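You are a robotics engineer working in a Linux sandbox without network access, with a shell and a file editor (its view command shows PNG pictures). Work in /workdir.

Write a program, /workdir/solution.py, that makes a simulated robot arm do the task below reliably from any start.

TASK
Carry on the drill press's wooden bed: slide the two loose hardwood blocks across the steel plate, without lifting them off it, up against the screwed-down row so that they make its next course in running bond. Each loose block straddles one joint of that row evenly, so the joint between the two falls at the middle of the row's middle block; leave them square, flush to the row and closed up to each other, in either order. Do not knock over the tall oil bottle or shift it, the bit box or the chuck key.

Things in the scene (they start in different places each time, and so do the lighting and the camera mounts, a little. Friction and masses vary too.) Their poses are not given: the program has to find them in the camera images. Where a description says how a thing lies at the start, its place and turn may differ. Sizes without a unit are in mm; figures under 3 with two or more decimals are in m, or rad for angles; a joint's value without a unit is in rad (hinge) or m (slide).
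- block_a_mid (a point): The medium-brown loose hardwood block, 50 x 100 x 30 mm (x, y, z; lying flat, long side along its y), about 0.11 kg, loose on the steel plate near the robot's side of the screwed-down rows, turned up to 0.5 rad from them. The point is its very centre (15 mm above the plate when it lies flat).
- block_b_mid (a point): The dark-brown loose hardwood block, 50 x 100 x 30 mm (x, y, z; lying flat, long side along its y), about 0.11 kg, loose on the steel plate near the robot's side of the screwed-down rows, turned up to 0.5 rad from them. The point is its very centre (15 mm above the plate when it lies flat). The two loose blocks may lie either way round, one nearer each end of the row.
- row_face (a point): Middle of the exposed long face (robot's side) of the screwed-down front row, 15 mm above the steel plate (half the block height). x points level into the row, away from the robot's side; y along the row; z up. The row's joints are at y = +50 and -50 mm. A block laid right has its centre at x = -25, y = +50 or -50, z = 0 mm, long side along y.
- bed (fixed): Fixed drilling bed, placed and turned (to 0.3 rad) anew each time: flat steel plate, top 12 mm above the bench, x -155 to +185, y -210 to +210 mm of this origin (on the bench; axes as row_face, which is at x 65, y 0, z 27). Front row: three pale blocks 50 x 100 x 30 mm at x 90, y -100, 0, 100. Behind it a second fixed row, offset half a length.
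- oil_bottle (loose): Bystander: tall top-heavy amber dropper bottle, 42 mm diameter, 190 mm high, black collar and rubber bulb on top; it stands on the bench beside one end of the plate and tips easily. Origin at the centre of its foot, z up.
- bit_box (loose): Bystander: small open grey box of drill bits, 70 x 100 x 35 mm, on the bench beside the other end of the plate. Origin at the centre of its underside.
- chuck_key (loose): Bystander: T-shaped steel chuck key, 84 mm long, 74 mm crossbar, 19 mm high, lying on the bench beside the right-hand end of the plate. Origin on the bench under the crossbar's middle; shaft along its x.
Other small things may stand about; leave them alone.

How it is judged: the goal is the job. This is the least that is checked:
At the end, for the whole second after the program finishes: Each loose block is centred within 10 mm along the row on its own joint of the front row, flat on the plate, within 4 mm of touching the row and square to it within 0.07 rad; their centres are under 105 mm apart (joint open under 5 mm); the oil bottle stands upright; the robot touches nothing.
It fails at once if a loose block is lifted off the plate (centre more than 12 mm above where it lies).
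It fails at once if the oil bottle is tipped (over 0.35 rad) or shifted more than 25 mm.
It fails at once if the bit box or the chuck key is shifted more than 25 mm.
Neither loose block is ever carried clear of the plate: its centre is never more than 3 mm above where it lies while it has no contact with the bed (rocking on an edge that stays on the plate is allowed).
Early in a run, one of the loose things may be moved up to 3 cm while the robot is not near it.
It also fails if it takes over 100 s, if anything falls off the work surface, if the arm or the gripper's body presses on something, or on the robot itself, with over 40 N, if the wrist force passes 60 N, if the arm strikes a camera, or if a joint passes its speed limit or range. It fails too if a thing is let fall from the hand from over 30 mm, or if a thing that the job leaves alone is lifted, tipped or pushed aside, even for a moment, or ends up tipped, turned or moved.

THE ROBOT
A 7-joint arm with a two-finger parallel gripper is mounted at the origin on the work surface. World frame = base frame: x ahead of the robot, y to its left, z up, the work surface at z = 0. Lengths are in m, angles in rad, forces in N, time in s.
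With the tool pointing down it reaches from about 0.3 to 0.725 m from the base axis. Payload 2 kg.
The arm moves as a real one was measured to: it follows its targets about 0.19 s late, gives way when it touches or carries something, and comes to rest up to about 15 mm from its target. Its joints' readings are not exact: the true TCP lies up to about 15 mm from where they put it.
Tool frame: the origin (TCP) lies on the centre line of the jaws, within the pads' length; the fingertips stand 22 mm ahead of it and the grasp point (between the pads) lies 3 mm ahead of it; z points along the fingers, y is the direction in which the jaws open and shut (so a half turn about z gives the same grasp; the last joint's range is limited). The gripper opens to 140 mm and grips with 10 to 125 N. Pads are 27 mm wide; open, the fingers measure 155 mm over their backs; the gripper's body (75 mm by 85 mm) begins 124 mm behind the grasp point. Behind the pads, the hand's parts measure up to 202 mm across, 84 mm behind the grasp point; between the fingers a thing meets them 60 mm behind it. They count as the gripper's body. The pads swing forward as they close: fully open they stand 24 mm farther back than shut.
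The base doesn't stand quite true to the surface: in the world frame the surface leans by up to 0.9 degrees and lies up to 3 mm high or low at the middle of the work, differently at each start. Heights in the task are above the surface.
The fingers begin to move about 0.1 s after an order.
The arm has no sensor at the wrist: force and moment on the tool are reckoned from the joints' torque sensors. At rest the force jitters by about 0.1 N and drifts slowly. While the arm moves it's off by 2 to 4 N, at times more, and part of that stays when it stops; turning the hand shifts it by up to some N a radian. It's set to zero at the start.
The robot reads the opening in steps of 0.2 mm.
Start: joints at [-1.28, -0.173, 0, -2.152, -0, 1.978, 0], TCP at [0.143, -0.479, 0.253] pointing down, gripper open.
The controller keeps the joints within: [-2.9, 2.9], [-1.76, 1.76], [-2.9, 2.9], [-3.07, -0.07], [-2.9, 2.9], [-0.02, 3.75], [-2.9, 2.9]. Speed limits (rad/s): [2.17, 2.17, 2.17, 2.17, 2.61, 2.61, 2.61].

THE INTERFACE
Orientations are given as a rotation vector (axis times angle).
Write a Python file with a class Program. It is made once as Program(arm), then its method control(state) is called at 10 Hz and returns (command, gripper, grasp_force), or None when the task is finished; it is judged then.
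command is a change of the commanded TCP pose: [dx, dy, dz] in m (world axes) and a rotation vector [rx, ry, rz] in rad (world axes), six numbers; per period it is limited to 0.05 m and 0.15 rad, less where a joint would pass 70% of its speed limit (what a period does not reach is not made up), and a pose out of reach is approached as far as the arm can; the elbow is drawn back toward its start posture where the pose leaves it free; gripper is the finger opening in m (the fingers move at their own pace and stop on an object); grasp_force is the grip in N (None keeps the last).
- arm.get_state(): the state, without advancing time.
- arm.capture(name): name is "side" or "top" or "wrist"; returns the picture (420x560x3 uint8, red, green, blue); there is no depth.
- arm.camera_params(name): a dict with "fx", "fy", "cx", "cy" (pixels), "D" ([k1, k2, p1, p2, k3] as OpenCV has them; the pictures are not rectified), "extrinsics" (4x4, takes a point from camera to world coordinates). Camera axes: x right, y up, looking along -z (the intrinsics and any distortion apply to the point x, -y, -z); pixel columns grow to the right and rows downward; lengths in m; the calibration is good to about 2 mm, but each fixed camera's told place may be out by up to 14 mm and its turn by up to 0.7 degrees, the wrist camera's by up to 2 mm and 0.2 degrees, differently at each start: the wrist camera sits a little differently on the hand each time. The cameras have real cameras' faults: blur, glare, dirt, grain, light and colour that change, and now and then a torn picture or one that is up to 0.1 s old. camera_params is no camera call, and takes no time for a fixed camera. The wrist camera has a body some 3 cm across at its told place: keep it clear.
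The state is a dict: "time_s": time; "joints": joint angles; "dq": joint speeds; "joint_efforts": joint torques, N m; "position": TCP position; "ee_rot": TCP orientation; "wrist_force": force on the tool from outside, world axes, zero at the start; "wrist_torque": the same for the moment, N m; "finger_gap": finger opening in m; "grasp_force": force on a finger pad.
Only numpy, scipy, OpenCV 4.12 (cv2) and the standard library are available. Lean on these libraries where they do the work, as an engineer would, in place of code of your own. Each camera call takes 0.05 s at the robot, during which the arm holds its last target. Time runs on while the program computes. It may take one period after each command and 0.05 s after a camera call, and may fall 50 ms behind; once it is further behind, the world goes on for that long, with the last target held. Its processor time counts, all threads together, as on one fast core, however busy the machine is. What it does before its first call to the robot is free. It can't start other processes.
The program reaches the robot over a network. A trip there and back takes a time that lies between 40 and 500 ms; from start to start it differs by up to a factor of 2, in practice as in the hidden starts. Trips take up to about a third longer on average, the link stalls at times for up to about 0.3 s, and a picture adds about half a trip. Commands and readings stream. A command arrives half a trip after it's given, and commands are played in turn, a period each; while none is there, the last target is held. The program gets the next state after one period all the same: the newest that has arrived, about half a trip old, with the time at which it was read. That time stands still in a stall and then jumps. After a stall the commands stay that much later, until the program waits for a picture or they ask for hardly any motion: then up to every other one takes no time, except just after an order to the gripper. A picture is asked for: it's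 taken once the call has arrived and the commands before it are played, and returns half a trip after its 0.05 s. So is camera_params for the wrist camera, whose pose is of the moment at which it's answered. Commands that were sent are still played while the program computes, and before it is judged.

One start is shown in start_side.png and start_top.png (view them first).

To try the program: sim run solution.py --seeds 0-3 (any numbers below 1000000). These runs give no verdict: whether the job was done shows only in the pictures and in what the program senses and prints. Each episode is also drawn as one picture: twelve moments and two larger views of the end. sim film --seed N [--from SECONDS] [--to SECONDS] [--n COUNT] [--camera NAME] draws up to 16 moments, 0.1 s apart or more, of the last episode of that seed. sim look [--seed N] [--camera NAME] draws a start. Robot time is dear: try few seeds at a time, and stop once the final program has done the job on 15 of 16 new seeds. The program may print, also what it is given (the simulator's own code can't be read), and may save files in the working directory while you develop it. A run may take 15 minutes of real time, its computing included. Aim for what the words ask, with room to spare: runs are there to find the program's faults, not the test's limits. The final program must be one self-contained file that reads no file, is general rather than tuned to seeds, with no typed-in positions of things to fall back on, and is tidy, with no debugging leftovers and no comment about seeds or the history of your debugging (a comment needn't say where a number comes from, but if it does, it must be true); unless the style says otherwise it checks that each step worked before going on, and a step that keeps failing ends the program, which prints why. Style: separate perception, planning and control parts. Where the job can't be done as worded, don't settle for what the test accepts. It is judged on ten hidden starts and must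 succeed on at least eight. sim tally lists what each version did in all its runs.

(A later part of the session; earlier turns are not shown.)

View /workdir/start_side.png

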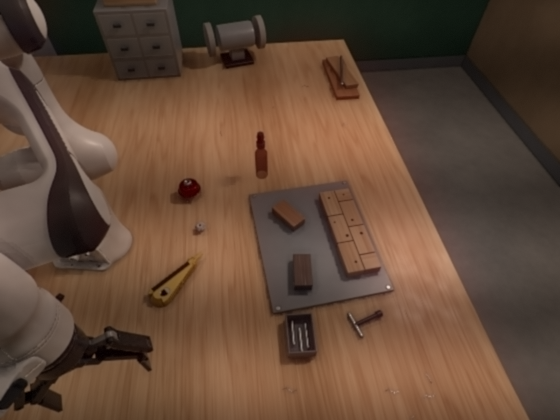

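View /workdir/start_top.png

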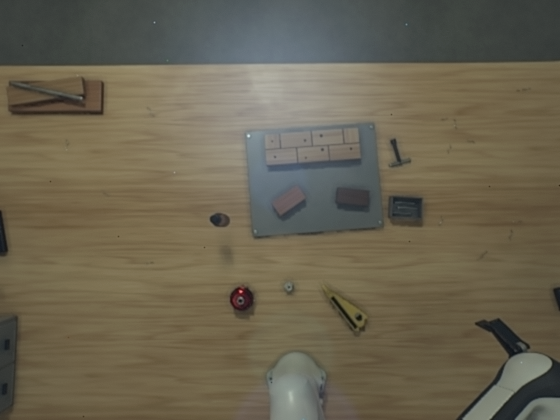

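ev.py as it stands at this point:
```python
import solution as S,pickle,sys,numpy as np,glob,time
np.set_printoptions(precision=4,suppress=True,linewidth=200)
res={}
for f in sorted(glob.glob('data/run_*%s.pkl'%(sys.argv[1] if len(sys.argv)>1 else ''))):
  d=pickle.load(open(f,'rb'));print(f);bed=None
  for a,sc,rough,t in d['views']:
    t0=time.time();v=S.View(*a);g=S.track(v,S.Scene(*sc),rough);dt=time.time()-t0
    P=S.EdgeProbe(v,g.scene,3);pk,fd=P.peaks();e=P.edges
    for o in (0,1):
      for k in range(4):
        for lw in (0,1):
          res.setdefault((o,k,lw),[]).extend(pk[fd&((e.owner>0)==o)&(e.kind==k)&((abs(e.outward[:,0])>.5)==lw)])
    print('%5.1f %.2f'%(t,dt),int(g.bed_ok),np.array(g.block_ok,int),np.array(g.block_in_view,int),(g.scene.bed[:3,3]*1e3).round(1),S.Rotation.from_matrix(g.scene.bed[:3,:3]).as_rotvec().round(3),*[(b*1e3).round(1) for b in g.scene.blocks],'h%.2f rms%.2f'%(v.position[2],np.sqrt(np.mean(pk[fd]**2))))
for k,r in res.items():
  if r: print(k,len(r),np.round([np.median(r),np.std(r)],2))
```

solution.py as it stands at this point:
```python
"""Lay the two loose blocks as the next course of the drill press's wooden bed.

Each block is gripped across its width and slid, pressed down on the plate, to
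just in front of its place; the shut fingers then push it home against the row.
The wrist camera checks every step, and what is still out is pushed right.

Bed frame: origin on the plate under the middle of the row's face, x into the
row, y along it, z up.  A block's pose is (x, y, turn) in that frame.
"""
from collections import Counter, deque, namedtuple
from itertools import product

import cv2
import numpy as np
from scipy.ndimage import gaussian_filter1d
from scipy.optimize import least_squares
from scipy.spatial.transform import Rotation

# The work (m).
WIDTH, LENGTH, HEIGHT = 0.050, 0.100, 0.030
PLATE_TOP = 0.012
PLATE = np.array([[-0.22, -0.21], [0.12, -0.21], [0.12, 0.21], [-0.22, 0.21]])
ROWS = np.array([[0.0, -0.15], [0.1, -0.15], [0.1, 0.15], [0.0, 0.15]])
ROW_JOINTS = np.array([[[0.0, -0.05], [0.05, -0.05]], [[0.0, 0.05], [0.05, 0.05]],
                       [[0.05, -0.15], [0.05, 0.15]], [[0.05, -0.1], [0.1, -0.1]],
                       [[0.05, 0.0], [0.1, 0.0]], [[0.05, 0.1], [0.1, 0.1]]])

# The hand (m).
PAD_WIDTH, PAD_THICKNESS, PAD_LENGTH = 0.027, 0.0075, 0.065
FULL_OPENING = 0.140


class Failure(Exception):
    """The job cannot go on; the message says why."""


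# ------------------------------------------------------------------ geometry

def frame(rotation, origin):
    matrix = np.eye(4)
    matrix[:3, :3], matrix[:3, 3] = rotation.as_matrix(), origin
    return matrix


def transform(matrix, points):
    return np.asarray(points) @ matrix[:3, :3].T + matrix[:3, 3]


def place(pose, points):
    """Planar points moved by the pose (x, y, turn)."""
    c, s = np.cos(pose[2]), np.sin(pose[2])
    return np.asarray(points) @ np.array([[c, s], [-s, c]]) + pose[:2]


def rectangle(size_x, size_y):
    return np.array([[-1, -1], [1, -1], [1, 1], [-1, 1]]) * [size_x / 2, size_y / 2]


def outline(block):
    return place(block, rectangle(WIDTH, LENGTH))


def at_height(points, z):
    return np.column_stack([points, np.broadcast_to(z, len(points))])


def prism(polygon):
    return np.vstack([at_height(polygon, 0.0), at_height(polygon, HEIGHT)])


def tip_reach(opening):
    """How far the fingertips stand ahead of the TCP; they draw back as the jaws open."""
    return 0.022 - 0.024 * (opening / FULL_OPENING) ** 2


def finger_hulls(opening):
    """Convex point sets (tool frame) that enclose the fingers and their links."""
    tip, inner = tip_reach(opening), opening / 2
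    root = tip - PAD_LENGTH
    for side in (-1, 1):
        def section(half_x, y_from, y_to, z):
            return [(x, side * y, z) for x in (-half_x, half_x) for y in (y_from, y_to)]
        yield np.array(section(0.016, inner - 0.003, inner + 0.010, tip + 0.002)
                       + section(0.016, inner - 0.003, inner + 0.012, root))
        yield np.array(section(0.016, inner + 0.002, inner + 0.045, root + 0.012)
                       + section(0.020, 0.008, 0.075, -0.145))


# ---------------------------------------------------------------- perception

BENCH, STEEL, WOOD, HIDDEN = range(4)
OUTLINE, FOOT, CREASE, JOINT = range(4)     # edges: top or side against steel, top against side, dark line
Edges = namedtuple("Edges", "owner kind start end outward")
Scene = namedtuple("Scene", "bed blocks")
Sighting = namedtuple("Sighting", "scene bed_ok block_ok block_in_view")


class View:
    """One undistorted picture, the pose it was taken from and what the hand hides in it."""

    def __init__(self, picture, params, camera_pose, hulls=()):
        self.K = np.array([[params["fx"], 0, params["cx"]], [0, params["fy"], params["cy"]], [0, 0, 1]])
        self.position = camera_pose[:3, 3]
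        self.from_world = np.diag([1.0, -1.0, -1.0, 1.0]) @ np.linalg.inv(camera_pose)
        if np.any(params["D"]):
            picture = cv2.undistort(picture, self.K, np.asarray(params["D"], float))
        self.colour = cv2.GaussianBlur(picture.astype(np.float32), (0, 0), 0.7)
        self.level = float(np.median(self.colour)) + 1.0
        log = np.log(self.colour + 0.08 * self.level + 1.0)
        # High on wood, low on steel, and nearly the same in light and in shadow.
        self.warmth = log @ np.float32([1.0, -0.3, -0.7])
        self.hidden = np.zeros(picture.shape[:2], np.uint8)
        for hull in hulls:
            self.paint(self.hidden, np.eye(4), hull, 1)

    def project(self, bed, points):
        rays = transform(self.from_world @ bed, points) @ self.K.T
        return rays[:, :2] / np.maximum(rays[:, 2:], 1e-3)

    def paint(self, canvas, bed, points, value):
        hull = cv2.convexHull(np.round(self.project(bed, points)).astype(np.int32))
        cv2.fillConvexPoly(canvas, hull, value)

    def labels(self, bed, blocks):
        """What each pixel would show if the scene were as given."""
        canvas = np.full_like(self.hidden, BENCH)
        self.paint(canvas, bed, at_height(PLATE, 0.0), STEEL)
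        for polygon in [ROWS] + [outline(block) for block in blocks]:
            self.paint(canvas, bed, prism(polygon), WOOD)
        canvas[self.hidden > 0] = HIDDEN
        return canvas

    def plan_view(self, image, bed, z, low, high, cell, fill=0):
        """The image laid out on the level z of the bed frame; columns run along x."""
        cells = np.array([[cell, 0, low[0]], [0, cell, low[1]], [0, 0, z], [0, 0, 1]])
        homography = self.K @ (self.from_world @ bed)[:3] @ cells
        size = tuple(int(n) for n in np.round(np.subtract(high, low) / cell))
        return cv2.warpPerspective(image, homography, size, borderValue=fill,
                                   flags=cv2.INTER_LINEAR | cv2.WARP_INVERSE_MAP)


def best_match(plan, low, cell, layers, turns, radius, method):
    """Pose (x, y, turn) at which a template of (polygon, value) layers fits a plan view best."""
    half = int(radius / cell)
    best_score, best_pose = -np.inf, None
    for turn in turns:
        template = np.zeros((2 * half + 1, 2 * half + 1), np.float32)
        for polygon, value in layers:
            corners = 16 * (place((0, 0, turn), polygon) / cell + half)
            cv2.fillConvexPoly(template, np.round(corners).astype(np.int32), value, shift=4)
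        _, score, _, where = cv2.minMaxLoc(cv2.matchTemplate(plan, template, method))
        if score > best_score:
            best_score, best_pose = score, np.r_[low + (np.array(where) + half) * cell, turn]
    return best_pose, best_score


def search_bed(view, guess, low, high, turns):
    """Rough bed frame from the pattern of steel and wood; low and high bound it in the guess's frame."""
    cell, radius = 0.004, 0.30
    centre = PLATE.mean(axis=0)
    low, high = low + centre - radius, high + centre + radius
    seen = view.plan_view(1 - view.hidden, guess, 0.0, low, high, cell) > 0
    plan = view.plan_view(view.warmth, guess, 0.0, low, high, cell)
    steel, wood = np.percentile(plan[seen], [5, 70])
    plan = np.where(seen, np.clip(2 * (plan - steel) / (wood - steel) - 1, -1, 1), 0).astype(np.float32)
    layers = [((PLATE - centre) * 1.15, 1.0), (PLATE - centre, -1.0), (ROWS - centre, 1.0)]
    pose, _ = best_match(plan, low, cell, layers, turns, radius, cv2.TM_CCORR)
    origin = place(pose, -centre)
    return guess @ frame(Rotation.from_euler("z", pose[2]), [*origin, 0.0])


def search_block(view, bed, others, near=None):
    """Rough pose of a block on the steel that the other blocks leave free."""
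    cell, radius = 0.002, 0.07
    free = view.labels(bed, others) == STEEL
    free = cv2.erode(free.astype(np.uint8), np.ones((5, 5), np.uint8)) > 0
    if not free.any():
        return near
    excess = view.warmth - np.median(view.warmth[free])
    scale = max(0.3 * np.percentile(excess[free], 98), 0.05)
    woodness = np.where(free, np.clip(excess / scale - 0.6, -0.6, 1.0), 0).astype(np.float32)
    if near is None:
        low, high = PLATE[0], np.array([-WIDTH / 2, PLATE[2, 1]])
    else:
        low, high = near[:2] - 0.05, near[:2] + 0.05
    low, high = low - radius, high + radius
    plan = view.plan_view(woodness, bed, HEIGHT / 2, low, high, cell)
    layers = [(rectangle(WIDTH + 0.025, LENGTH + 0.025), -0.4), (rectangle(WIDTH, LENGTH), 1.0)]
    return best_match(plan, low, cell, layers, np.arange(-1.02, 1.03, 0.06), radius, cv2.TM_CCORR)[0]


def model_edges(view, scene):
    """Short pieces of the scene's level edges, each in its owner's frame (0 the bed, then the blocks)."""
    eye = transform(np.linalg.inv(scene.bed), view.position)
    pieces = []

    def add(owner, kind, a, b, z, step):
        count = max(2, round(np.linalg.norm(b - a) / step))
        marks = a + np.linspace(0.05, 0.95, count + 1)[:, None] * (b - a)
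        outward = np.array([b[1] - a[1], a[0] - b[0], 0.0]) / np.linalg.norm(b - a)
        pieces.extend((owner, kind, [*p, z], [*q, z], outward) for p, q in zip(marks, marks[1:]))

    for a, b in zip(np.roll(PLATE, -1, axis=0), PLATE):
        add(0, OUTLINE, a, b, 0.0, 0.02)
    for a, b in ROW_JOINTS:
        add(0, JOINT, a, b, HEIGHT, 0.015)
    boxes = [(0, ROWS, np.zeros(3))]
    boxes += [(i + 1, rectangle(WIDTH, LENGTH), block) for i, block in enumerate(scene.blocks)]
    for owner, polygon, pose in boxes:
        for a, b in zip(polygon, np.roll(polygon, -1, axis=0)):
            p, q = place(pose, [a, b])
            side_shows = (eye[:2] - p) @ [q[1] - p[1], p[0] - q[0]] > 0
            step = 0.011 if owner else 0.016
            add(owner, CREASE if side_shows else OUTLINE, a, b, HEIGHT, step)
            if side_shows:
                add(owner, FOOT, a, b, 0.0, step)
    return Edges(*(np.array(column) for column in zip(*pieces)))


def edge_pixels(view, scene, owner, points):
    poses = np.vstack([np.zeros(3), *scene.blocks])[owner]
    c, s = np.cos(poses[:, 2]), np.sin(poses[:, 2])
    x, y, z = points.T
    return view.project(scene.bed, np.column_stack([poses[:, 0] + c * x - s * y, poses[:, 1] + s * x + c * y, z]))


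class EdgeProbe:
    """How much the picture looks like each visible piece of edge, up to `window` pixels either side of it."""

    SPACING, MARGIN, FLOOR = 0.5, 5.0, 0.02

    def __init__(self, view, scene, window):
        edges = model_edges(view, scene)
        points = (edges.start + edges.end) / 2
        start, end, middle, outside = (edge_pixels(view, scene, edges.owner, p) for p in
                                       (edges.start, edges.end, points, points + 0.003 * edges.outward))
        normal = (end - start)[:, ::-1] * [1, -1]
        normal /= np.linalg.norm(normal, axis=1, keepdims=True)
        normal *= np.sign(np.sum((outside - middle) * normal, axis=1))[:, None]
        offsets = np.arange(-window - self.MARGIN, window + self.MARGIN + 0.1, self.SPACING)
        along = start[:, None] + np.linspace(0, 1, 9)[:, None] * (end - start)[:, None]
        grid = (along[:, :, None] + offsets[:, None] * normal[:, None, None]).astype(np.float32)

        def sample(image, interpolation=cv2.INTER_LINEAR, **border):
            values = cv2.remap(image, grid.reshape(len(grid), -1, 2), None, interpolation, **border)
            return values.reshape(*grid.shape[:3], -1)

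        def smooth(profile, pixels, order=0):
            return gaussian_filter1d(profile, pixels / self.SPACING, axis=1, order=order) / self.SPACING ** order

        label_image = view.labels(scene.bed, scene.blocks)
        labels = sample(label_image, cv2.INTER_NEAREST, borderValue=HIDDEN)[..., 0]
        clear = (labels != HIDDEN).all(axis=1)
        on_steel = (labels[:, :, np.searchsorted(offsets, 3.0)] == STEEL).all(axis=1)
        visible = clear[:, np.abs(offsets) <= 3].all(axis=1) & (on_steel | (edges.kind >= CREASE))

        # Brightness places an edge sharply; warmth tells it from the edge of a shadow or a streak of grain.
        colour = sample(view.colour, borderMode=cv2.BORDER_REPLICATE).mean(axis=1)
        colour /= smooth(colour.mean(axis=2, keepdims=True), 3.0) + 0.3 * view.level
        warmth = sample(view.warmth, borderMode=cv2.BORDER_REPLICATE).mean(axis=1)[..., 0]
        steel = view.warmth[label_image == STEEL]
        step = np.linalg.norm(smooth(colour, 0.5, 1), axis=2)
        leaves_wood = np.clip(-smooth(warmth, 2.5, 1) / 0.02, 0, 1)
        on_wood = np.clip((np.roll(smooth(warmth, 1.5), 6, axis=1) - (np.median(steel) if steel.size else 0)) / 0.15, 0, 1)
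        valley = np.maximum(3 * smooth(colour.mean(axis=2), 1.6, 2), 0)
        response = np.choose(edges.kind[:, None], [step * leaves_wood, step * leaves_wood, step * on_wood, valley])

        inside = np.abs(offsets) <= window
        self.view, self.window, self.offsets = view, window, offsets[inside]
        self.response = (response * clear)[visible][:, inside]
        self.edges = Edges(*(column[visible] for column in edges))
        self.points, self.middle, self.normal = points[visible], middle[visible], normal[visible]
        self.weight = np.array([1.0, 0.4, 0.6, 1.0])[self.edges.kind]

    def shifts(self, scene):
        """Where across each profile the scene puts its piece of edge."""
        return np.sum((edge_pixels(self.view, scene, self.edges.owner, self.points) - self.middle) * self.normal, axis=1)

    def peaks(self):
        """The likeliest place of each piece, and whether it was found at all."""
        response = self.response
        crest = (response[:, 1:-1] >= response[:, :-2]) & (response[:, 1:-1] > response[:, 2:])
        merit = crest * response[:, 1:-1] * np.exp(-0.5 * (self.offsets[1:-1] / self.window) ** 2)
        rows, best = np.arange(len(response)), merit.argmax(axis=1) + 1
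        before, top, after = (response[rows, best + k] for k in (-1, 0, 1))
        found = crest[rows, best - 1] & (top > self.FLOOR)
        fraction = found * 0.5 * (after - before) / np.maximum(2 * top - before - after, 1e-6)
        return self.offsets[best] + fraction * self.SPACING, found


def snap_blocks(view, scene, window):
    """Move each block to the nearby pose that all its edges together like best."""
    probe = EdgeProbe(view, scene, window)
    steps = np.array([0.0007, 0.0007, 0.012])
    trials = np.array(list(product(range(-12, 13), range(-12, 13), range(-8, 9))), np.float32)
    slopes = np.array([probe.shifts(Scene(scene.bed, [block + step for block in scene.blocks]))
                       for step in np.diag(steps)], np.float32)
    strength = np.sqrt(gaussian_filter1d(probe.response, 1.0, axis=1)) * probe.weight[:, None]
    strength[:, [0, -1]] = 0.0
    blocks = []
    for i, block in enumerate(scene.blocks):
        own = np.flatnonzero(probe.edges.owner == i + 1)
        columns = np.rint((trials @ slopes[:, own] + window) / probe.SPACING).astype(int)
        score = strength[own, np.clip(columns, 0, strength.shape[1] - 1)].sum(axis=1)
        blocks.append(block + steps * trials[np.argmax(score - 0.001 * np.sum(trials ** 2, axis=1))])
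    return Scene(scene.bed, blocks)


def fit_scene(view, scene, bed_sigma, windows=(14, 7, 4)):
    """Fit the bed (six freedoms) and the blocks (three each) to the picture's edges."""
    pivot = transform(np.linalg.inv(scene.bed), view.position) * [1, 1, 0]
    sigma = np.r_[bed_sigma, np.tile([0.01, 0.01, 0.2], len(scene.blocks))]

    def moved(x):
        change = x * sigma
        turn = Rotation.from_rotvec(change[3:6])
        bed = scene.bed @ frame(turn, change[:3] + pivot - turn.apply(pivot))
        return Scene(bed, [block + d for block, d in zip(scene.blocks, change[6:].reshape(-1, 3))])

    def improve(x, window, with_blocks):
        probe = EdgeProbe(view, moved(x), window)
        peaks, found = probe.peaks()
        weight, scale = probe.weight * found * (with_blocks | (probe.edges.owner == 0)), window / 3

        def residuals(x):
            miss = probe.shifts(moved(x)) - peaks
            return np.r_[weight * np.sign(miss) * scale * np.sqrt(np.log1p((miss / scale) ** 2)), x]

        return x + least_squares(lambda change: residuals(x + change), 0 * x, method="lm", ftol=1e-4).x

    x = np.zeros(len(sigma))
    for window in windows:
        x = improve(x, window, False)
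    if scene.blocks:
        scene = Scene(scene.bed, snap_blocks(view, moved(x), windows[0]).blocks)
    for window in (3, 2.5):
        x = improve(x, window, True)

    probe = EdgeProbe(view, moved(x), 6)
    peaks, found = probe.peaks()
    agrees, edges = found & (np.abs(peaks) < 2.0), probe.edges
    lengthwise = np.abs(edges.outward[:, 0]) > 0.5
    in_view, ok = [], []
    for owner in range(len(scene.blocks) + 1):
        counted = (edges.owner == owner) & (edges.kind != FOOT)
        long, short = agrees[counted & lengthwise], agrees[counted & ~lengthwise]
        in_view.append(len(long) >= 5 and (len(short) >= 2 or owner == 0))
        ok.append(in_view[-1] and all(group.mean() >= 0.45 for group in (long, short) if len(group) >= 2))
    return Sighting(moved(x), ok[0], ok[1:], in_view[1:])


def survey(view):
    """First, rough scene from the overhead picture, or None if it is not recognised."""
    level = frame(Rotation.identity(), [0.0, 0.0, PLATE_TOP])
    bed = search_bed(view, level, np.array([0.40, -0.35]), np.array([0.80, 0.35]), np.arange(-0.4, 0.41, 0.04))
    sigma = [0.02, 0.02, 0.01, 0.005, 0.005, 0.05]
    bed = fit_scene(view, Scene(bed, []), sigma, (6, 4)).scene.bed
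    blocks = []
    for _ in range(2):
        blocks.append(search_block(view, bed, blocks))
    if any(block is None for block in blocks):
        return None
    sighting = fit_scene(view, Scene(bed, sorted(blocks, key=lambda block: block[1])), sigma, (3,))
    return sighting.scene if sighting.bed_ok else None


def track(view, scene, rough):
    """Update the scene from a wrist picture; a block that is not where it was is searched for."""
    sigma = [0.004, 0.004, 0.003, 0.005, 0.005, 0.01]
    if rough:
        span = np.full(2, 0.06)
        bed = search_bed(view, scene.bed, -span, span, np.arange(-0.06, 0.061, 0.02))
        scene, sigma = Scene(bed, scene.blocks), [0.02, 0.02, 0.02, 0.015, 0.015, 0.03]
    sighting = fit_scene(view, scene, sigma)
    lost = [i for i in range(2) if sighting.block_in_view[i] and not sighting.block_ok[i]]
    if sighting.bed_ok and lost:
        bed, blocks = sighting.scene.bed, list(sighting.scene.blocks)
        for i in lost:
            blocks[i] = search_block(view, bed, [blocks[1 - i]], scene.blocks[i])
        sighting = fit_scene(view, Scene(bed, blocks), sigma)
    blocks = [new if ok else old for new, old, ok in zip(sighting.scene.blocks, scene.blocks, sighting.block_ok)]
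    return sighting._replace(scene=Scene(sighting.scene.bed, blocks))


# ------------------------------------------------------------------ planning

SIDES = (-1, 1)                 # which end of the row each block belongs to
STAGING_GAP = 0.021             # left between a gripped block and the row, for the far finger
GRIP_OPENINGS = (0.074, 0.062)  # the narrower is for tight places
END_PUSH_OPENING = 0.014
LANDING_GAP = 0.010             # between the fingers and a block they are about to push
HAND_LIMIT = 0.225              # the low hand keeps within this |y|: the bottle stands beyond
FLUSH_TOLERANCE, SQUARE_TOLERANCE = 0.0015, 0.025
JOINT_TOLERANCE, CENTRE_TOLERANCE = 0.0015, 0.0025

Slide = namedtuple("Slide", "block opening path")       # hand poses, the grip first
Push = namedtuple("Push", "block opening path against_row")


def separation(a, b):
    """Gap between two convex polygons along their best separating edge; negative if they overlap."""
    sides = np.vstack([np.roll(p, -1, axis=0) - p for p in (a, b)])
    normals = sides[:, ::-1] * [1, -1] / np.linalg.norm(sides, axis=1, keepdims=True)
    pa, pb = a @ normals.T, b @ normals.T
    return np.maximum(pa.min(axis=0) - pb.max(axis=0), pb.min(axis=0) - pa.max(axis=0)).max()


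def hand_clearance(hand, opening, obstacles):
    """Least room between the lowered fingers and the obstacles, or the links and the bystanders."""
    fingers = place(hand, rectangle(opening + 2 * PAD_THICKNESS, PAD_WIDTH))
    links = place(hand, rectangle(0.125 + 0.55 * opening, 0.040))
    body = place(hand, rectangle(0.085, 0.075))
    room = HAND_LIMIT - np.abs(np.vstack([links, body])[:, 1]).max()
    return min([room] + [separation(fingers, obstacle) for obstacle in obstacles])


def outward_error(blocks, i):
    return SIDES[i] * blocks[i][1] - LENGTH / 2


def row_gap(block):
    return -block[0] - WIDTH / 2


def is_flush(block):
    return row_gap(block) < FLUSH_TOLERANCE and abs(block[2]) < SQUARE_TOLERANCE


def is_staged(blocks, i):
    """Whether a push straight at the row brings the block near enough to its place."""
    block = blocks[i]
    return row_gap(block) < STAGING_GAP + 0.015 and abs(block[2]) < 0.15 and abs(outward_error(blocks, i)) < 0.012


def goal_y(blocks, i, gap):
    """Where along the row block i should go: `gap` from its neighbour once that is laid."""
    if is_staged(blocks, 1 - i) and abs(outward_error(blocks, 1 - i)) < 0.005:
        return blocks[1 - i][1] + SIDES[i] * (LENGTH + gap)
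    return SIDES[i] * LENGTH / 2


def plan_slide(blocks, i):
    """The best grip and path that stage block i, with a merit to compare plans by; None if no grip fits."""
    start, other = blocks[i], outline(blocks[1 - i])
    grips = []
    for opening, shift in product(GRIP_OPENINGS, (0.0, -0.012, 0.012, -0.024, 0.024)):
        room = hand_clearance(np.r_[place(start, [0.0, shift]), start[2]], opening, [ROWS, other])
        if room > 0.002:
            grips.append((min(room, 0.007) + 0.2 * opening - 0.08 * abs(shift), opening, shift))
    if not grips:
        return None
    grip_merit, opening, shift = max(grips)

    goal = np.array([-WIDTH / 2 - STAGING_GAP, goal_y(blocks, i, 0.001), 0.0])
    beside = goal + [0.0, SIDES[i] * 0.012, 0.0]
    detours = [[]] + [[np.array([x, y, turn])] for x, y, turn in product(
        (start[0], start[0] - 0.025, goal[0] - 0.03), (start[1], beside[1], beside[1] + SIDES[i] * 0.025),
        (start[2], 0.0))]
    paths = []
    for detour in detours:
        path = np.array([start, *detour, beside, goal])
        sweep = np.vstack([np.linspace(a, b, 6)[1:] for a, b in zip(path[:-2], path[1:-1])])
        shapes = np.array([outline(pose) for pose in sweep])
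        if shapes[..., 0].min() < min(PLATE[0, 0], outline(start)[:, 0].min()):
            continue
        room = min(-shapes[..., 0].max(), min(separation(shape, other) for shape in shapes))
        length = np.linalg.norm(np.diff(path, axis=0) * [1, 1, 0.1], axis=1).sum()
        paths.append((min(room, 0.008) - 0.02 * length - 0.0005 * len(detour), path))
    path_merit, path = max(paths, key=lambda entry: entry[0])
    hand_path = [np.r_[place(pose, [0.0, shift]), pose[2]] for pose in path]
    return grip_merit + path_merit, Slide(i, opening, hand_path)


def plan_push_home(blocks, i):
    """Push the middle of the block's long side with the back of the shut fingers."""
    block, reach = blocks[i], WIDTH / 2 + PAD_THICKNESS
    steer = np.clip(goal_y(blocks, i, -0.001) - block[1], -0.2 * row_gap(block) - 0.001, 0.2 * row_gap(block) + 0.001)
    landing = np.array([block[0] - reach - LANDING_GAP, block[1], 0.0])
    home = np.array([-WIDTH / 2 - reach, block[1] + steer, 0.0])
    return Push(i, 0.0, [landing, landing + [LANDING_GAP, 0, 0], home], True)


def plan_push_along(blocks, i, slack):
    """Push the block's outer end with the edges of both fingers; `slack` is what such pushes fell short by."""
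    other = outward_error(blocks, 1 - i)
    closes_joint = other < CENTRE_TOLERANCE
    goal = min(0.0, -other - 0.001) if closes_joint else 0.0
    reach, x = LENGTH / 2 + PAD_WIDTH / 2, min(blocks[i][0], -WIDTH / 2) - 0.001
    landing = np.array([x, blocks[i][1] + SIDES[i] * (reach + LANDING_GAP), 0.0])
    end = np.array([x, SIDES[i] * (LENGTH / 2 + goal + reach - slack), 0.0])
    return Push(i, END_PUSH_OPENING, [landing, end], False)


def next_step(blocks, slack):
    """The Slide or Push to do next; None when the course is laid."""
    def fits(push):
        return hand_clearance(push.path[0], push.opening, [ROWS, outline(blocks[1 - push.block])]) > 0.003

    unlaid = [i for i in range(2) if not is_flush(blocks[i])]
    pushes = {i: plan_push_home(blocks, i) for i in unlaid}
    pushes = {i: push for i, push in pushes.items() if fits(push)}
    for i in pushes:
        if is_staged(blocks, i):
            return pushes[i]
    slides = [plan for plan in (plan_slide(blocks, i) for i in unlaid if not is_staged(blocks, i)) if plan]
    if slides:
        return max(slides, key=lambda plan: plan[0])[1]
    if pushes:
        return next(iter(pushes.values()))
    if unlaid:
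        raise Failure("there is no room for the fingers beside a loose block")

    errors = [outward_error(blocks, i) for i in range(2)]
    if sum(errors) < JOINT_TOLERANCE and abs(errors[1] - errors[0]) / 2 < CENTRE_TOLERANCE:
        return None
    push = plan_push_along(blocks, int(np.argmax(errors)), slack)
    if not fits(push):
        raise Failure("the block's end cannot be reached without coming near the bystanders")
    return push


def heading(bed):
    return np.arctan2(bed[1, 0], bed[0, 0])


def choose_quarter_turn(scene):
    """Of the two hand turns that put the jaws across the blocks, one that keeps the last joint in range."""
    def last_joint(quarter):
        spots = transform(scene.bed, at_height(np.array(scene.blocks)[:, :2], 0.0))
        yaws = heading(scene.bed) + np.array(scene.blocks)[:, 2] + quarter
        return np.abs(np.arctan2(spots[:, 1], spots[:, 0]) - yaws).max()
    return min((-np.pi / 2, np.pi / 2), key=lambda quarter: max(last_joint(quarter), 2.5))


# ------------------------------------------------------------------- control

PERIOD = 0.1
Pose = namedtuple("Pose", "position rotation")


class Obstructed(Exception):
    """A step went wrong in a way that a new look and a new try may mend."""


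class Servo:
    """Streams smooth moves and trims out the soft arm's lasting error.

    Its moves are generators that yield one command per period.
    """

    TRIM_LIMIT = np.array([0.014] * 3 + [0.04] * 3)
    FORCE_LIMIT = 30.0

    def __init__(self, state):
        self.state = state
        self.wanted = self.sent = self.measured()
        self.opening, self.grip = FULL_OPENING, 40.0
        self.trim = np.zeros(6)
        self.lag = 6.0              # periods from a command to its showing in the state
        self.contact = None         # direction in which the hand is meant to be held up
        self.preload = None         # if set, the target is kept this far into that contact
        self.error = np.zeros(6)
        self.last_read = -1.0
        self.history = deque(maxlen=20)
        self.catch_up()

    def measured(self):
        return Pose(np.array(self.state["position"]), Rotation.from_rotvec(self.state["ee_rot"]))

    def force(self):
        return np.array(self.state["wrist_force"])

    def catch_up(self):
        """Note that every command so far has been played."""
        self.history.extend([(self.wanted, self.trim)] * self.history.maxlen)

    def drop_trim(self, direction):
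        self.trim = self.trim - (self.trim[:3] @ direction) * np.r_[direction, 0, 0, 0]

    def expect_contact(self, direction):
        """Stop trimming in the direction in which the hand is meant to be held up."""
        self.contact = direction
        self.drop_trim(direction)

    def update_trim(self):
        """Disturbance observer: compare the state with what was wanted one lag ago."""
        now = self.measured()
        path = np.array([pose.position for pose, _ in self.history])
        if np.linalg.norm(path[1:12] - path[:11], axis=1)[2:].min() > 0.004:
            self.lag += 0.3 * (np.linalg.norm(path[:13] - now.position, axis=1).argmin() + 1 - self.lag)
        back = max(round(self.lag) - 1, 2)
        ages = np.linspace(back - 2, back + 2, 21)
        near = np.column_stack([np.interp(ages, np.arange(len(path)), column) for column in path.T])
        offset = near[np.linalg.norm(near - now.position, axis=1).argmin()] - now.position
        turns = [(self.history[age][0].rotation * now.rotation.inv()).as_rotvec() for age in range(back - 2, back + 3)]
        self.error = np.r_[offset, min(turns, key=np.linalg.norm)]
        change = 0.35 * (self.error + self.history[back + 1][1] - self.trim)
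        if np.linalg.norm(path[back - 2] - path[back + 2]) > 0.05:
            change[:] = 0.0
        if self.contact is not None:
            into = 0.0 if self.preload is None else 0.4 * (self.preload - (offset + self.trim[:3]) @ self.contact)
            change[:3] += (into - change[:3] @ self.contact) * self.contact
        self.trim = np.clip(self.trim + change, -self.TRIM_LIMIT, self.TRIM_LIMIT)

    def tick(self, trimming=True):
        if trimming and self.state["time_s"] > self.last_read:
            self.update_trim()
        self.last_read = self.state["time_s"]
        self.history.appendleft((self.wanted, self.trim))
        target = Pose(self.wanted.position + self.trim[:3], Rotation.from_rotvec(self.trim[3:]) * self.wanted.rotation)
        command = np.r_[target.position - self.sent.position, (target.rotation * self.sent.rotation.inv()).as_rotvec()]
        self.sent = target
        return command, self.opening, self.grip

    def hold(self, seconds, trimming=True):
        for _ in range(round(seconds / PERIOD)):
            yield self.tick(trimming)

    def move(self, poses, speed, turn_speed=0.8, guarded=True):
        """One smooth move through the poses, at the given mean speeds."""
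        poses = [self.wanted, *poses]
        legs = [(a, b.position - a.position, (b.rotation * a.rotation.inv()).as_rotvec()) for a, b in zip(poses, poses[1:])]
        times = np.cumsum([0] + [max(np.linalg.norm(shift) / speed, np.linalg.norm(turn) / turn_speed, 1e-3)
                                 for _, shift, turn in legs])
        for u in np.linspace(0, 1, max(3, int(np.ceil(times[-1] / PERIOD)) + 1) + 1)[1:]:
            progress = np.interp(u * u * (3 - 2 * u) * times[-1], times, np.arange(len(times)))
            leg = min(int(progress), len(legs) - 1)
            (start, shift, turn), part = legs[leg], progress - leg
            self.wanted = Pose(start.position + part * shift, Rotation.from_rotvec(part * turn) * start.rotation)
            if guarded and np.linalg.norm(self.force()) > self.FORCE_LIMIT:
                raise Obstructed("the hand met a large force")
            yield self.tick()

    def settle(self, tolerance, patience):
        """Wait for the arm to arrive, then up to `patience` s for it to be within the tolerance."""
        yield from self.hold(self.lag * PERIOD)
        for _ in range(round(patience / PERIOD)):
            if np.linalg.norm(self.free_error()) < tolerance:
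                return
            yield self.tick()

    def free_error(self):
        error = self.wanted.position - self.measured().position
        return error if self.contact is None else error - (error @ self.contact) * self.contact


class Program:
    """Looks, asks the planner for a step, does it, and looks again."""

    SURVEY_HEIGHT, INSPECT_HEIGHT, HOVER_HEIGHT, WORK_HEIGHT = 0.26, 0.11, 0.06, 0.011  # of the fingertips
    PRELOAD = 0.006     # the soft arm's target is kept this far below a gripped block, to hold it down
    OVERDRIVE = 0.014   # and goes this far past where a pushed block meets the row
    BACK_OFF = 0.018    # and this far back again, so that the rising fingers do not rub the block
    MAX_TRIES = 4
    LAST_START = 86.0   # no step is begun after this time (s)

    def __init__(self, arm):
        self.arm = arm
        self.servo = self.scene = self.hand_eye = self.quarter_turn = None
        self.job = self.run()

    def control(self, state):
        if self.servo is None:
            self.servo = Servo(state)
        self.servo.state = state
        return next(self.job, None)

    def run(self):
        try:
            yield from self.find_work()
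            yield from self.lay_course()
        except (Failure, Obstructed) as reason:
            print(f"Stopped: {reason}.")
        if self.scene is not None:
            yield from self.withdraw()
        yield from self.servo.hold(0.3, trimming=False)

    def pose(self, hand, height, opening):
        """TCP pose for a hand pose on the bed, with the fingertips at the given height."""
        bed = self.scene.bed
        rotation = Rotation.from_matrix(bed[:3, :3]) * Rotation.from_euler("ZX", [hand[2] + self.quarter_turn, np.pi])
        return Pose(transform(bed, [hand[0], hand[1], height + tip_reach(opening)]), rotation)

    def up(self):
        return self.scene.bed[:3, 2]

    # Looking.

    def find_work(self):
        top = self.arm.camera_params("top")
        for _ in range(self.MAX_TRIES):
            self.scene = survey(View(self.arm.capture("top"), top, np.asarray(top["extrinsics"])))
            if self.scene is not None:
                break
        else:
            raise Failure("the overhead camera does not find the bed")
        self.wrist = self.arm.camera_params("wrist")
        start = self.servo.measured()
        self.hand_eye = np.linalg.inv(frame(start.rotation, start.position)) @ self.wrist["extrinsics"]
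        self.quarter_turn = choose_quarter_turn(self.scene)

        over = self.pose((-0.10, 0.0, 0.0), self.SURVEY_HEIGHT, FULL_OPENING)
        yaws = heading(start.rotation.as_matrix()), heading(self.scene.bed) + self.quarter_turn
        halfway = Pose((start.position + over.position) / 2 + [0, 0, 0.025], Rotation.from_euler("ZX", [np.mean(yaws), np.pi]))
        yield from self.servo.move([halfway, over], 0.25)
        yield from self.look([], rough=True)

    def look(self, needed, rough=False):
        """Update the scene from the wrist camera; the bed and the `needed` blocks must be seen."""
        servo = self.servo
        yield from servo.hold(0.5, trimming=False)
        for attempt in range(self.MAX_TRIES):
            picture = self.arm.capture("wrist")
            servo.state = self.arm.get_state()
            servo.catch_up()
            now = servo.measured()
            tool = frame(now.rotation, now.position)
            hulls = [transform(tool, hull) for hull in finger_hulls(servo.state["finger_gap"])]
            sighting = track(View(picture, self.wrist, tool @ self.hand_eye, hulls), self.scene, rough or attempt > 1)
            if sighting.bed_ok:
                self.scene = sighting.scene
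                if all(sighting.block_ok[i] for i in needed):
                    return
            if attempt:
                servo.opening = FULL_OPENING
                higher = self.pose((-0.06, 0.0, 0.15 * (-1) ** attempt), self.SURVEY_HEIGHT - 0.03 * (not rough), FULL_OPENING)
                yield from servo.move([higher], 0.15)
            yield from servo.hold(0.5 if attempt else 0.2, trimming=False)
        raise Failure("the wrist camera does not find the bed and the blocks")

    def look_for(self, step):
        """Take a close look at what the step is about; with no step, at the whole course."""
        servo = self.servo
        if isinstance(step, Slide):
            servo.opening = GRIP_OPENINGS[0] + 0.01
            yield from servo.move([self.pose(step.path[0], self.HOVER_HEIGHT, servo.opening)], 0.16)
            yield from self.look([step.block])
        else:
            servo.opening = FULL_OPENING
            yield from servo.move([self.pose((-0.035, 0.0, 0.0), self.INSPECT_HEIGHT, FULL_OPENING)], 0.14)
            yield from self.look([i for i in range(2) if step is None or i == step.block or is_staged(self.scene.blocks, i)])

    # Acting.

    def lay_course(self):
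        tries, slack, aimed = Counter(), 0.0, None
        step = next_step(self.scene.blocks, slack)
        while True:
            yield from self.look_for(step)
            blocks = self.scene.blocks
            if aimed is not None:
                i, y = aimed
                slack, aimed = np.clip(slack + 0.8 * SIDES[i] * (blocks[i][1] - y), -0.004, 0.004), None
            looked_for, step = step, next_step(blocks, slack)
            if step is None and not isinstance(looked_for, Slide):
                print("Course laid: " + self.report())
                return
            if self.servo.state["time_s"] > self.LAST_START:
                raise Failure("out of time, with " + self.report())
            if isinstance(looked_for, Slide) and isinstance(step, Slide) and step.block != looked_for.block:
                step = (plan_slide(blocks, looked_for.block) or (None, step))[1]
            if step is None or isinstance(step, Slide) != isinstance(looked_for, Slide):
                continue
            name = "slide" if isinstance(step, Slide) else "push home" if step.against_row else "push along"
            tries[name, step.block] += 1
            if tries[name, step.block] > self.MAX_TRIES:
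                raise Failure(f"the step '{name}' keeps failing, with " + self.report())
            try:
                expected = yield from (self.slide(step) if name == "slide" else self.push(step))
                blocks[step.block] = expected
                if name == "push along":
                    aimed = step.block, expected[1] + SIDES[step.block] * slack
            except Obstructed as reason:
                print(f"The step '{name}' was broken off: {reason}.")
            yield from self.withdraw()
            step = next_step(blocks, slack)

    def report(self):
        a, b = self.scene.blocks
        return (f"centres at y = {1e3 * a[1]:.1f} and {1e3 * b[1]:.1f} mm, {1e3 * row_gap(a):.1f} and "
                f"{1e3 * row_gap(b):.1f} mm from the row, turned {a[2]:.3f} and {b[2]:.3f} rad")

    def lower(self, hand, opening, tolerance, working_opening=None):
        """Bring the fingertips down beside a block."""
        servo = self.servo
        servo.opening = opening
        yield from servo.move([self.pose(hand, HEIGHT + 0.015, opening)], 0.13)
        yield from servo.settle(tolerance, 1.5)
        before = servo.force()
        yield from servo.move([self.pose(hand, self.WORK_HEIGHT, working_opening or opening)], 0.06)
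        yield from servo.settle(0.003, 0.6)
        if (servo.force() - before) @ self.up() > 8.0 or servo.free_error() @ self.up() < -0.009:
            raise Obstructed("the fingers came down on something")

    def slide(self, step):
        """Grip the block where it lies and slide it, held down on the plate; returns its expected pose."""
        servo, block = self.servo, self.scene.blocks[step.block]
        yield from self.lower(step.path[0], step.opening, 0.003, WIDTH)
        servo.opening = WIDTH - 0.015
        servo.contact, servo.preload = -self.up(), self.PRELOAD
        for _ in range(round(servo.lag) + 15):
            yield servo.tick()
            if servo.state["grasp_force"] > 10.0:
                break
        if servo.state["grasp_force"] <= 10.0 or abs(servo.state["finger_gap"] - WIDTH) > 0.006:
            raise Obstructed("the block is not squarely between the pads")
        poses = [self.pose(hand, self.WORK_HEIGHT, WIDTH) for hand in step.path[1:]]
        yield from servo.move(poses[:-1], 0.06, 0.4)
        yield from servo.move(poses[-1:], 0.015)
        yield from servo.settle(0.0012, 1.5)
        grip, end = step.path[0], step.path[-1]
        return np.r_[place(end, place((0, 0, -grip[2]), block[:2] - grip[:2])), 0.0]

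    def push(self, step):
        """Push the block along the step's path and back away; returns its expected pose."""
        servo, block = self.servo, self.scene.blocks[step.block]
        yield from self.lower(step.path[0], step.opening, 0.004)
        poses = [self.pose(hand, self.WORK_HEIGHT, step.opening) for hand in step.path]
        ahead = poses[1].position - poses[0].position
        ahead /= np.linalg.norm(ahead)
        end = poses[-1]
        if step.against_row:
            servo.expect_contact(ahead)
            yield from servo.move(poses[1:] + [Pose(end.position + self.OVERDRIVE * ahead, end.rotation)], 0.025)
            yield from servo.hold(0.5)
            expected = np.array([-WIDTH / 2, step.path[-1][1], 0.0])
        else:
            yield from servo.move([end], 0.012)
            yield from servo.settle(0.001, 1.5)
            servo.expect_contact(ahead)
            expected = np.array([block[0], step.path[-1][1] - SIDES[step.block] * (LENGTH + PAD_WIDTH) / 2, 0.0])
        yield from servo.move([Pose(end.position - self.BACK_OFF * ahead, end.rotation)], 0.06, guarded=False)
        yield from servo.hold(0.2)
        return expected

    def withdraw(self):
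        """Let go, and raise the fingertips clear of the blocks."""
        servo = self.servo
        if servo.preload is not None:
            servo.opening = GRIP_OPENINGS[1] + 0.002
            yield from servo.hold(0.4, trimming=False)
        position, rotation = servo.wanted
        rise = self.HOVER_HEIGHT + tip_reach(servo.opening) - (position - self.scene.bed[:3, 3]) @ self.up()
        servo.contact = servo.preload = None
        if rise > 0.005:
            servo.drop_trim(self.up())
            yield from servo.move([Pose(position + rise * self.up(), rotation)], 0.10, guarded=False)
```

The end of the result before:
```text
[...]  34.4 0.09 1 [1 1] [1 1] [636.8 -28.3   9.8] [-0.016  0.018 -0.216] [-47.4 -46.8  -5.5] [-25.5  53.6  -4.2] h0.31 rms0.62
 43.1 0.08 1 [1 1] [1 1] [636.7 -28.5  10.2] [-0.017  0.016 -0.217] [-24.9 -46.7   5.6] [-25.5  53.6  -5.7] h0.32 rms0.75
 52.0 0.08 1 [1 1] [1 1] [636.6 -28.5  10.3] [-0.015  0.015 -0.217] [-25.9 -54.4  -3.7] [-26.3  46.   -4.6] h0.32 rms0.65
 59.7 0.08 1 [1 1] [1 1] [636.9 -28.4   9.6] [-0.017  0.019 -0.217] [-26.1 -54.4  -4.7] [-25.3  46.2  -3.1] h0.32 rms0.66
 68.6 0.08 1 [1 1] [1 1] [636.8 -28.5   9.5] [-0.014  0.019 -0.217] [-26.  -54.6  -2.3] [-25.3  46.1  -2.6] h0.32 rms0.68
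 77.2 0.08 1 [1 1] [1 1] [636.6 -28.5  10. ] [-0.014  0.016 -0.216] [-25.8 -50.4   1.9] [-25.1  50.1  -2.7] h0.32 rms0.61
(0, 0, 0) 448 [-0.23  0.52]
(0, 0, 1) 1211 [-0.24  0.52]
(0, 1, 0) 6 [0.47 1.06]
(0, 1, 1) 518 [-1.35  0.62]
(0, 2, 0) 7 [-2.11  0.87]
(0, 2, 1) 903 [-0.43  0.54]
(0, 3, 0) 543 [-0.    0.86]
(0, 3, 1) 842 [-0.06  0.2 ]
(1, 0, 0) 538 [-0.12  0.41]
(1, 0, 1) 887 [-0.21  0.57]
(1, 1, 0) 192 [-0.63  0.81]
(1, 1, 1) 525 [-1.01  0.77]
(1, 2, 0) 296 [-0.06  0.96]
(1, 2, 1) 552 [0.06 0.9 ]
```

```bash
cd /workdir; python3 - <<'E'
s=open('solution.py').read()
s=s.replace('''            side_shows = (eye[:2] - p) @ [q[1] - p[1], p[0] - q[0]] > 0
''','''            in_front = (eye[:2] - p) @ [q[1] - p[1], p[0] - q[0]] / np.linalg.norm(q - p)
            side_shows = view.K[0, 0] * in_front * HEIGHT / eye[2] ** 2 > 2.5     # pixels
''')
s=s.replace('''                add(owner, FOOT, a, b, 0.0, step)
''','''                add(owner, FOOT, a, b, 0.0, step, BEVEL)
''')
s=s.replace('''z, step):
        count''','''z, step, inset=0.0):
        count''')
s=s.replace('''        pieces.extend((owner''','''        marks -= inset * outward[:2]
        pieces.extend((owner''')
s=s.replace("PLATE_TOP = 0.012\n","BEVEL = 0.001       # the blocks' edges are eased\nPLATE_TOP = 0.012\n")
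s=s.replace("        leaves_wood = np.clip(-smooth(warmth, 2.5, 1) / 0.02, 0, 1)\n","""        cooling = np.maximum(-smooth(warmth, 3.0, 1), 0)
        leaves_wood = (cooling / np.maximum(cooling.max(axis=1, keepdims=True), 0.015)) ** 2
""")
s=s.replace("    strength = np.sqrt(gaussian_filter1d(probe.response, 1.0, axis=1)) * probe.weight[:, None]\n","""    strength = gaussian_filter1d(probe.response, 1.0, axis=1)
    strength *= probe.weight[:, None] / (strength + 0.08)
""")
s=s.replace('''        blocks.append(block + steps * trials[np.argmax(score - 0.001 * np.sum(trials ** 2, axis=1))])
''','''        poses = block + steps * trials
        into_row = poses[:, 0] + (WIDTH * np.cos(poses[:, 2]) + LENGTH * np.abs(np.sin(poses[:, 2]))) / 2
        score -= 0.001 * np.sum(trials ** 2, axis=1) + 3e3 * np.maximum(into_row - 0.0015, 0)
        blocks.append(poses[score.argmax()])
''')
open('solution.py','w').write(s)
e=open('ev.py').read()
e=e.replace("    print('%5.1f","""    for m,p in zip(P.points[fd&(e.kind==3)&(abs(e.outward[:,0])<.5)],pk[fd&(e.kind==3)&(abs(e.outward[:,0])<.5)]): res.setdefault(('j',round(m[1],3)),[]).append(p)
    print('%5.1f""")
open('ev.py','w').write(e)
E
python3 ev.py
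```

```text
data/run_7223386882.pkl
  4.2 0.11 1 [1 1] [1 1] [576.2 186.6  11.8] [-0.02   0.017  0.256] [ -73.5  -28.8 -271.1] [-131.3   86.3 -327.5] h0.48 rms0.62
  4.7 0.10 1 [1 1] [1 1] [576.8 186.   12.1] [-0.021  0.017  0.256] [ -73.6  -28.8 -271.8] [-131.3   86.2 -328.4] h0.48 rms0.71
  5.9 0.10 1 [1 1] [1 1] [577.6 187.4  11.7] [-0.024  0.014  0.255] [ -73.8  -28.8 -262.8] [-130.2   85.7 -352.5] h0.48 rms0.57
  7.2 0.10 1 [1 1] [1 1] [577.5 186.8  11.6] [-0.022  0.011  0.256] [ -73.2  -29.1 -274.7] [-130.8   86.1 -329.9] h0.48 rms0.59
data/run_7271847293.pkl
  4.3 0.10 1 [1 1] [1 1] [576.2 186.6  11.7] [-0.02   0.018  0.256] [ -73.5  -28.9 -274.8] [-131.2   86.  -341.2] h0.48 rms0.55
  6.5 0.09 1 [1 1] [1 1] [575.5 193.9   9. ] [-0.019  0.02   0.263] [ -73.9  -29.7 -269.2] [-130.6   86.2 -330.1] h0.29 rms0.58
 14.9 0.10 1 [1 1] [1 1] [576.1 192.7   8.9] [-0.019  0.024  0.264] [-44.8 -50.7  11. ] [-130.9   85.7 -339.8] h0.31 rms0.72
 23.1 0.09 1 [0 1] [0 1] [578.  196.3  10.7] [-0.018  0.025  0.274] [-25. -50.   0.] [-131.9   86.5 -340.9] h0.28 rms0.89
 32.5 0.09 1 [1 1] [1 1] [576.1 192.3  10. ] [-0.021  0.018  0.263] [-25.4 -50.4   3.8] [-44.2  52.4   6.5] h0.32 rms0.74
 40.4 0.08 1 [1 1] [1 1] [575.9 192.6   9.9] [-0.022  0.017  0.263] [-25.6 -50.5   9.7] [-25.7  50.2   1.9] h0.32 rms0.50
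data/run_7346857407.pkl
  3.7 0.10 1 [1 1] [1 1] [700.4 -45.6   8.8] [-0.03   0.026  0.151] [ -76.8  -72.  -107.1] [-107.8   58.5   57.3] h0.48 rms0.57
  6.0 0.08 1 [1 1] [1 1] [700.6 -39.2   6.9] [-0.029  0.028  0.158] [ -75.2  -72.2 -106.4] [-108.2   58.8   56.3] h0.29 rms0.64
 14.1 0.10 1 [1 1] [1 1] [700.8 -39.8   8.1] [-0.028  0.029  0.157] [-43.8 -49.1   5.9] [-108.    58.6   54.8] h0.31 rms0.85
 22.6 0.10 1 [0 1] [0 1] [701.1 -38.2   8.1] [-0.028  0.03   0.161] [-25. -50.   0.] [-108.    58.4   53.6] h0.29 rms0.82
 23.1 0.09 1 [0 1] [0 1] [701.1 -38.1   8.2] [-0.028  0.03   0.161] [-25. -50.   0.] [-108.    58.4   52.3] h0.29 rms0.77
 25.1 0.09 1 [1 1] [1 1] [700.6 -43.6   9.4] [-0.029  0.02   0.152] [-26.3 -49.6   3.4] [-107.2   58.2   56.9] h0.44 rms0.49
 26.9 0.09 1 [1 1] [1 1] [700.7 -40.    8.6] [-0.029  0.025  0.157] [-25.8 -50.    0.5] [-107.7   58.4   55.1] h0.32 rms0.75
 28.4 0.10 1 [0 1] [0 1] [701.  -37.8   8.1] [-0.028  0.03   0.162] [-26.2 -50.5  -0.4] [-108.    58.4   52.4] h0.28 rms1.23
 28.8 0.09 1 [0 1] [0 1] [700.9 -37.9   7.8] [-0.028  0.03   0.161] [-26.2 -50.5  -0.4] [-107.8   58.2   52.2] h0.28 rms0.99
 30.9 0.09 1 [1 1] [1 1] [700.5 -43.6   9.3] [-0.029  0.02   0.152] [-26.3 -49.6   2.3] [-107.2   58.2   55.7] h0.44 rms0.52
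 32.6 0.10 1 [1 1] [1 1] [700.6 -39.9   8.8] [-0.03   0.024  0.157] [-25.7 -50.1   1. ] [-107.7   58.2   57.1] h0.32 rms0.73
 34.1 0.10 1 [0 1] [0 1] [701.2 -37.9   8.6] [-0.029  0.03   0.162] [-26.2 -50.5  -0.6] [-108.2   58.8   51. ] h0.29 rms1.06
 34.6 0.09 1 [0 1] [0 1] [701.  -37.9   8.2] [-0.029  0.029  0.162] [-26.2 -50.5  -0.6] [-107.9   58.5   52.3] h0.29 rms0.95
 36.7 0.09 1 [1 1] [1 1] [700.5 -43.7   9.6] [-0.029  0.021  0.152] [-26.4 -49.7   3.4] [-107.3   58.3   56.4] h0.44 rms0.52
 47.3 0.10 1 [1 1] [1 1] [700.5 -39.6   8.7] [-0.028  0.025  0.157] [-26.3 -51.9   5.1] [-44.3  49.7 -17.3] h0.32 rms0.77
 55.6 0.08 1 [1 1] [1 1] [701.  -39.5   8.9] [-0.03   0.027  0.156] [-26.5 -51.5   5.7] [-26.2  49.1   2.8] h0.32 rms0.54
data/run_7355847658.pkl
  3.4 0.10 1 [1 1] [1 1] [ 578.2 -135.9    8.8] [-0.019  0.008 -0.297] [ -88.5  -65.5 -289.9] [-107.8   79.5 -614.8] h0.48 rms0.66
  5.9 0.10 1 [1 1] [1 1] [ 580.4 -128.3    7.1] [-0.019  0.002 -0.286] [ -88.7  -65.8 -292.3] [-107.4   79.2 -614.1] h0.29 rms0.57
 14.9 0.09 1 [1 1] [1 1] [ 581.3 -129.9    7.3] [-0.016  0.001 -0.287] [-44.6 -51.8   9.6] [-107.7   79.6 -617.4] h0.31 rms0.81
 15.6 0.09 1 [1 1] [1 1] [ 581.3 -130.     7.3] [-0.016  0.001 -0.287] [-44.6 -51.9   9.9] [-107.8   79.6 -615.9] h0.31 rms0.80
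 17.4 0.10 1 [1 1] [1 1] [ 580.  -134.7    8.6] [-0.025 -0.007 -0.293] [-44.  -50.9   7.3] [-107.2   79.4 -613.9] h0.43 rms0.65
 27.4 0.09 1 [0 1] [0 1] [ 581.3 -128.9   10.7] [-0.024 -0.001 -0.289] [-25.  -53.5   0. ] [-107.4   79.9 -604.7] h0.28 rms0.67
 38.3 0.08 1 [1 1] [1 1] [ 581.  -129.8    8.3] [-0.022 -0.002 -0.287] [-25.6 -55.  -27.1] [-41.7  45.5 -17.8] h0.31 rms0.59
 46.3 0.08 1 [1 1] [1 1] [ 581.1 -130.2    8.1] [-0.023  0.001 -0.289] [-25.4 -54.8 -15.8] [-41.9  45.5 -16.8] h0.32 rms0.57
 54.3 0.09 1 [1 1] [1 1] [ 581.2 -129.9    8.7] [-0.024 -0.002 -0.289] [-25.4 -54.6 -12.1] [-41.8  45.4 -16.9] h0.32 rms0.54
 62.8 0.08 1 [1 1] [1 1] [ 581.1 -129.9    8.6] [-0.025 -0.002 -0.289] [-25.3 -54.2 -10. ] [-25.7  46.4  -3.5] h0.32 rms0.71
 72.8 0.08 1 [1 1] [1 1] [ 580.8 -130.2    8.9] [-0.025 -0.004 -0.289] [-25.9 -51.7 -18.1] [-25.4  47.7  -5.6] h0.32 rms0.67
data/run_7356099909.pkl
  3.8 0.10 1 [1 1] [1 1] [620.5 -24.1  13.5] [-0.022  0.007 -0.206] [-127.1 -130.4 -742.2] [-120.9  146.1  149. ] h0.47 rms0.63
  6.3 0.09 1 [0 1] [0 1] [623.8 -17.   13.6] [-0.022  0.011 -0.197] [-126.1 -130.3 -733.7] [-120.8  144.4  150.1] h0.28 rms0.73
 16.0 0.10 1 [0 1] [0 1] [621.1 -18.5  14.2] [-0.025  0.003 -0.2  ] [-126.1 -130.3 -733.7] [-42.2  53.7   1.6] h0.32 rms0.71
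 25.0 0.08 1 [1 0] [1 0] [621.4 -15.3  12.3] [-0.024  0.005 -0.199] [-125.3 -130.8 -741.5] [-25.  50.   0.] h0.29 rms0.75
 36.2 0.08 1 [1 1] [1 1] [621.4 -17.8  13.8] [-0.022  0.005 -0.199] [-43.5 -51.2  -1.7] [-26.9  54.1  -4.5] h0.32 rms0.55
 44.9 0.09 1 [1 1] [1 1] [621.4 -18.2  13.6] [-0.019  0.005 -0.198] [-26.6 -49.5  -6.3] [-26.8  53.9 -17.3] h0.32 rms0.59
 53.9 0.08 1 [1 1] [1 1] [621.1 -18.1  14.5] [-0.019 -0.001 -0.199] [-26.2 -54.2  -7.5] [-25.3  46.   -6.4] h0.32 rms0.70
 54.4 0.18 1 [1 1] [1 1] [621.  -17.9  15.1] [-0.023 -0.004 -0.199] [-25.9 -54.1  -2.6] [-25.1  45.8  -5.6] h0.32 rms0.69
 56.2 0.09 1 [1 1] [1 1] [621.2 -22.9  13.8] [-0.025 -0.005 -0.205] [-26.8 -54.6 -16.6] [-27.8  44.9  -5.9] h0.44 rms0.55
 65.0 0.09 1 [1 1] [1 1] [621.  -18.3  14.4] [-0.024 -0.    -0.199] [-26.1 -54.   -7.8] [-27.1  46.2  -4.4] h0.32 rms0.66
 73.3 0.08 1 [1 1] [1 1] [621.  -18.2  14.6] [-0.025  0.    -0.199] [-26.2 -49.4  -4.8] [-27.5  50.4  -7.9] h0.32 rms0.52
data/run_7358056460.pkl
  3.8 0.10 1 [1 1] [1 1] [635.6 -34.4  10.1] [-0.016  0.023 -0.224] [-107.  -107.3  392.3] [-57.9  90.6 -10. ] h0.48 rms0.66
  6.3 0.09 1 [0 1] [0 1] [639.1 -28.2  10.2] [-0.012  0.021 -0.216] [-107.8 -107.6  392.8] [-56.8  90.  -11.2] h0.29 rms0.71
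 14.8 0.09 1 [0 1] [0 1] [636.5 -28.5   9.9] [-0.016  0.017 -0.217] [-107.8 -107.6  392.8] [-44.1  49.5  -9.1] h0.32 rms0.72
 24.0 0.09 1 [1 0] [1 0] [636.1 -26.5   8.2] [-0.016  0.021 -0.216] [-107.2 -108.   398.2] [-25.  50.   0.] h0.29 rms0.80
 34.4 0.09 1 [1 1] [1 1] [636.8 -28.3   9.8] [-0.016  0.019 -0.217] [-47.1 -46.8  -4.6] [-25.6  53.6  -5.3] h0.31 rms0.41
 43.1 0.09 1 [1 1] [1 1] [636.8 -28.7   9.6] [-0.017  0.02  -0.218] [-25.3 -46.8   8.1] [-25.9  53.8  -5.4] h0.32 rms0.59
 52.0 0.08 1 [1 1] [1 1] [636.6 -28.5  10.2] [-0.015  0.015 -0.217] [-26.1 -54.4  -3.4] [-26.3  46.   -4.8] h0.32 rms0.64
 59.7 0.08 1 [1 1] [1 1] [636.9 -28.5   9.4] [-0.017  0.019 -0.217] [-26.3 -54.4  -2.5] [-25.5  46.3  -2.7] h0.32 rms0.51
 68.6 0.09 1 [1 1] [1 1] [636.7 -28.6  10. ] [-0.015  0.016 -0.217] [-26.4 -54.3 -14.5] [-25.2  46.1  -3.1] h0.32 rms0.56
 77.2 0.09 1 [1 1] [1 1] [636.7 -28.5   9.7] [-0.014  0.017 -0.217] [-26.4 -50.5  -6.7] [-25.3  50.1  -3. ] h0.32 rms0.62
(0, 0, 0) 453 [-0.2   0.38]
(0, 0, 1) 1155 [-0.21  0.57]
(0, 1, 0) 3 [-2.02  0.11]
(0, 1, 1) 504 [-0.2   0.51]
(0, 2, 0) 1 [-0.08  0.  ]
(0, 2, 1) 903 [-0.44  0.63]
(0, 3, 0) 542 [0.03 0.86]
(0, 3, 1) 843 [-0.04  0.19]
(1, 0, 0) 557 [-0.08  0.37]
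(1, 0, 1) 1281 [-0.1   0.46]
(1, 1, 0) 173 [0.09 1.  ]
(1, 1, 1) 160 [-0.77  0.93]
(1, 2, 0) 276 [-0.12  0.99]
(1, 2, 1) 146 [-0.82  1.22]
('j', np.float64(-0.05)) 134 [0.69 0.5 ]
('j', np.float64(0.05)) 134 [-0.23  0.24]
('j', np.float64(0.0)) 111 [0.27 0.38]
('j', np.float64(0.1)) 132 [-0.81  0.61]
('j', np.float64(-0.1)) 31 [1.43 0.68]
```

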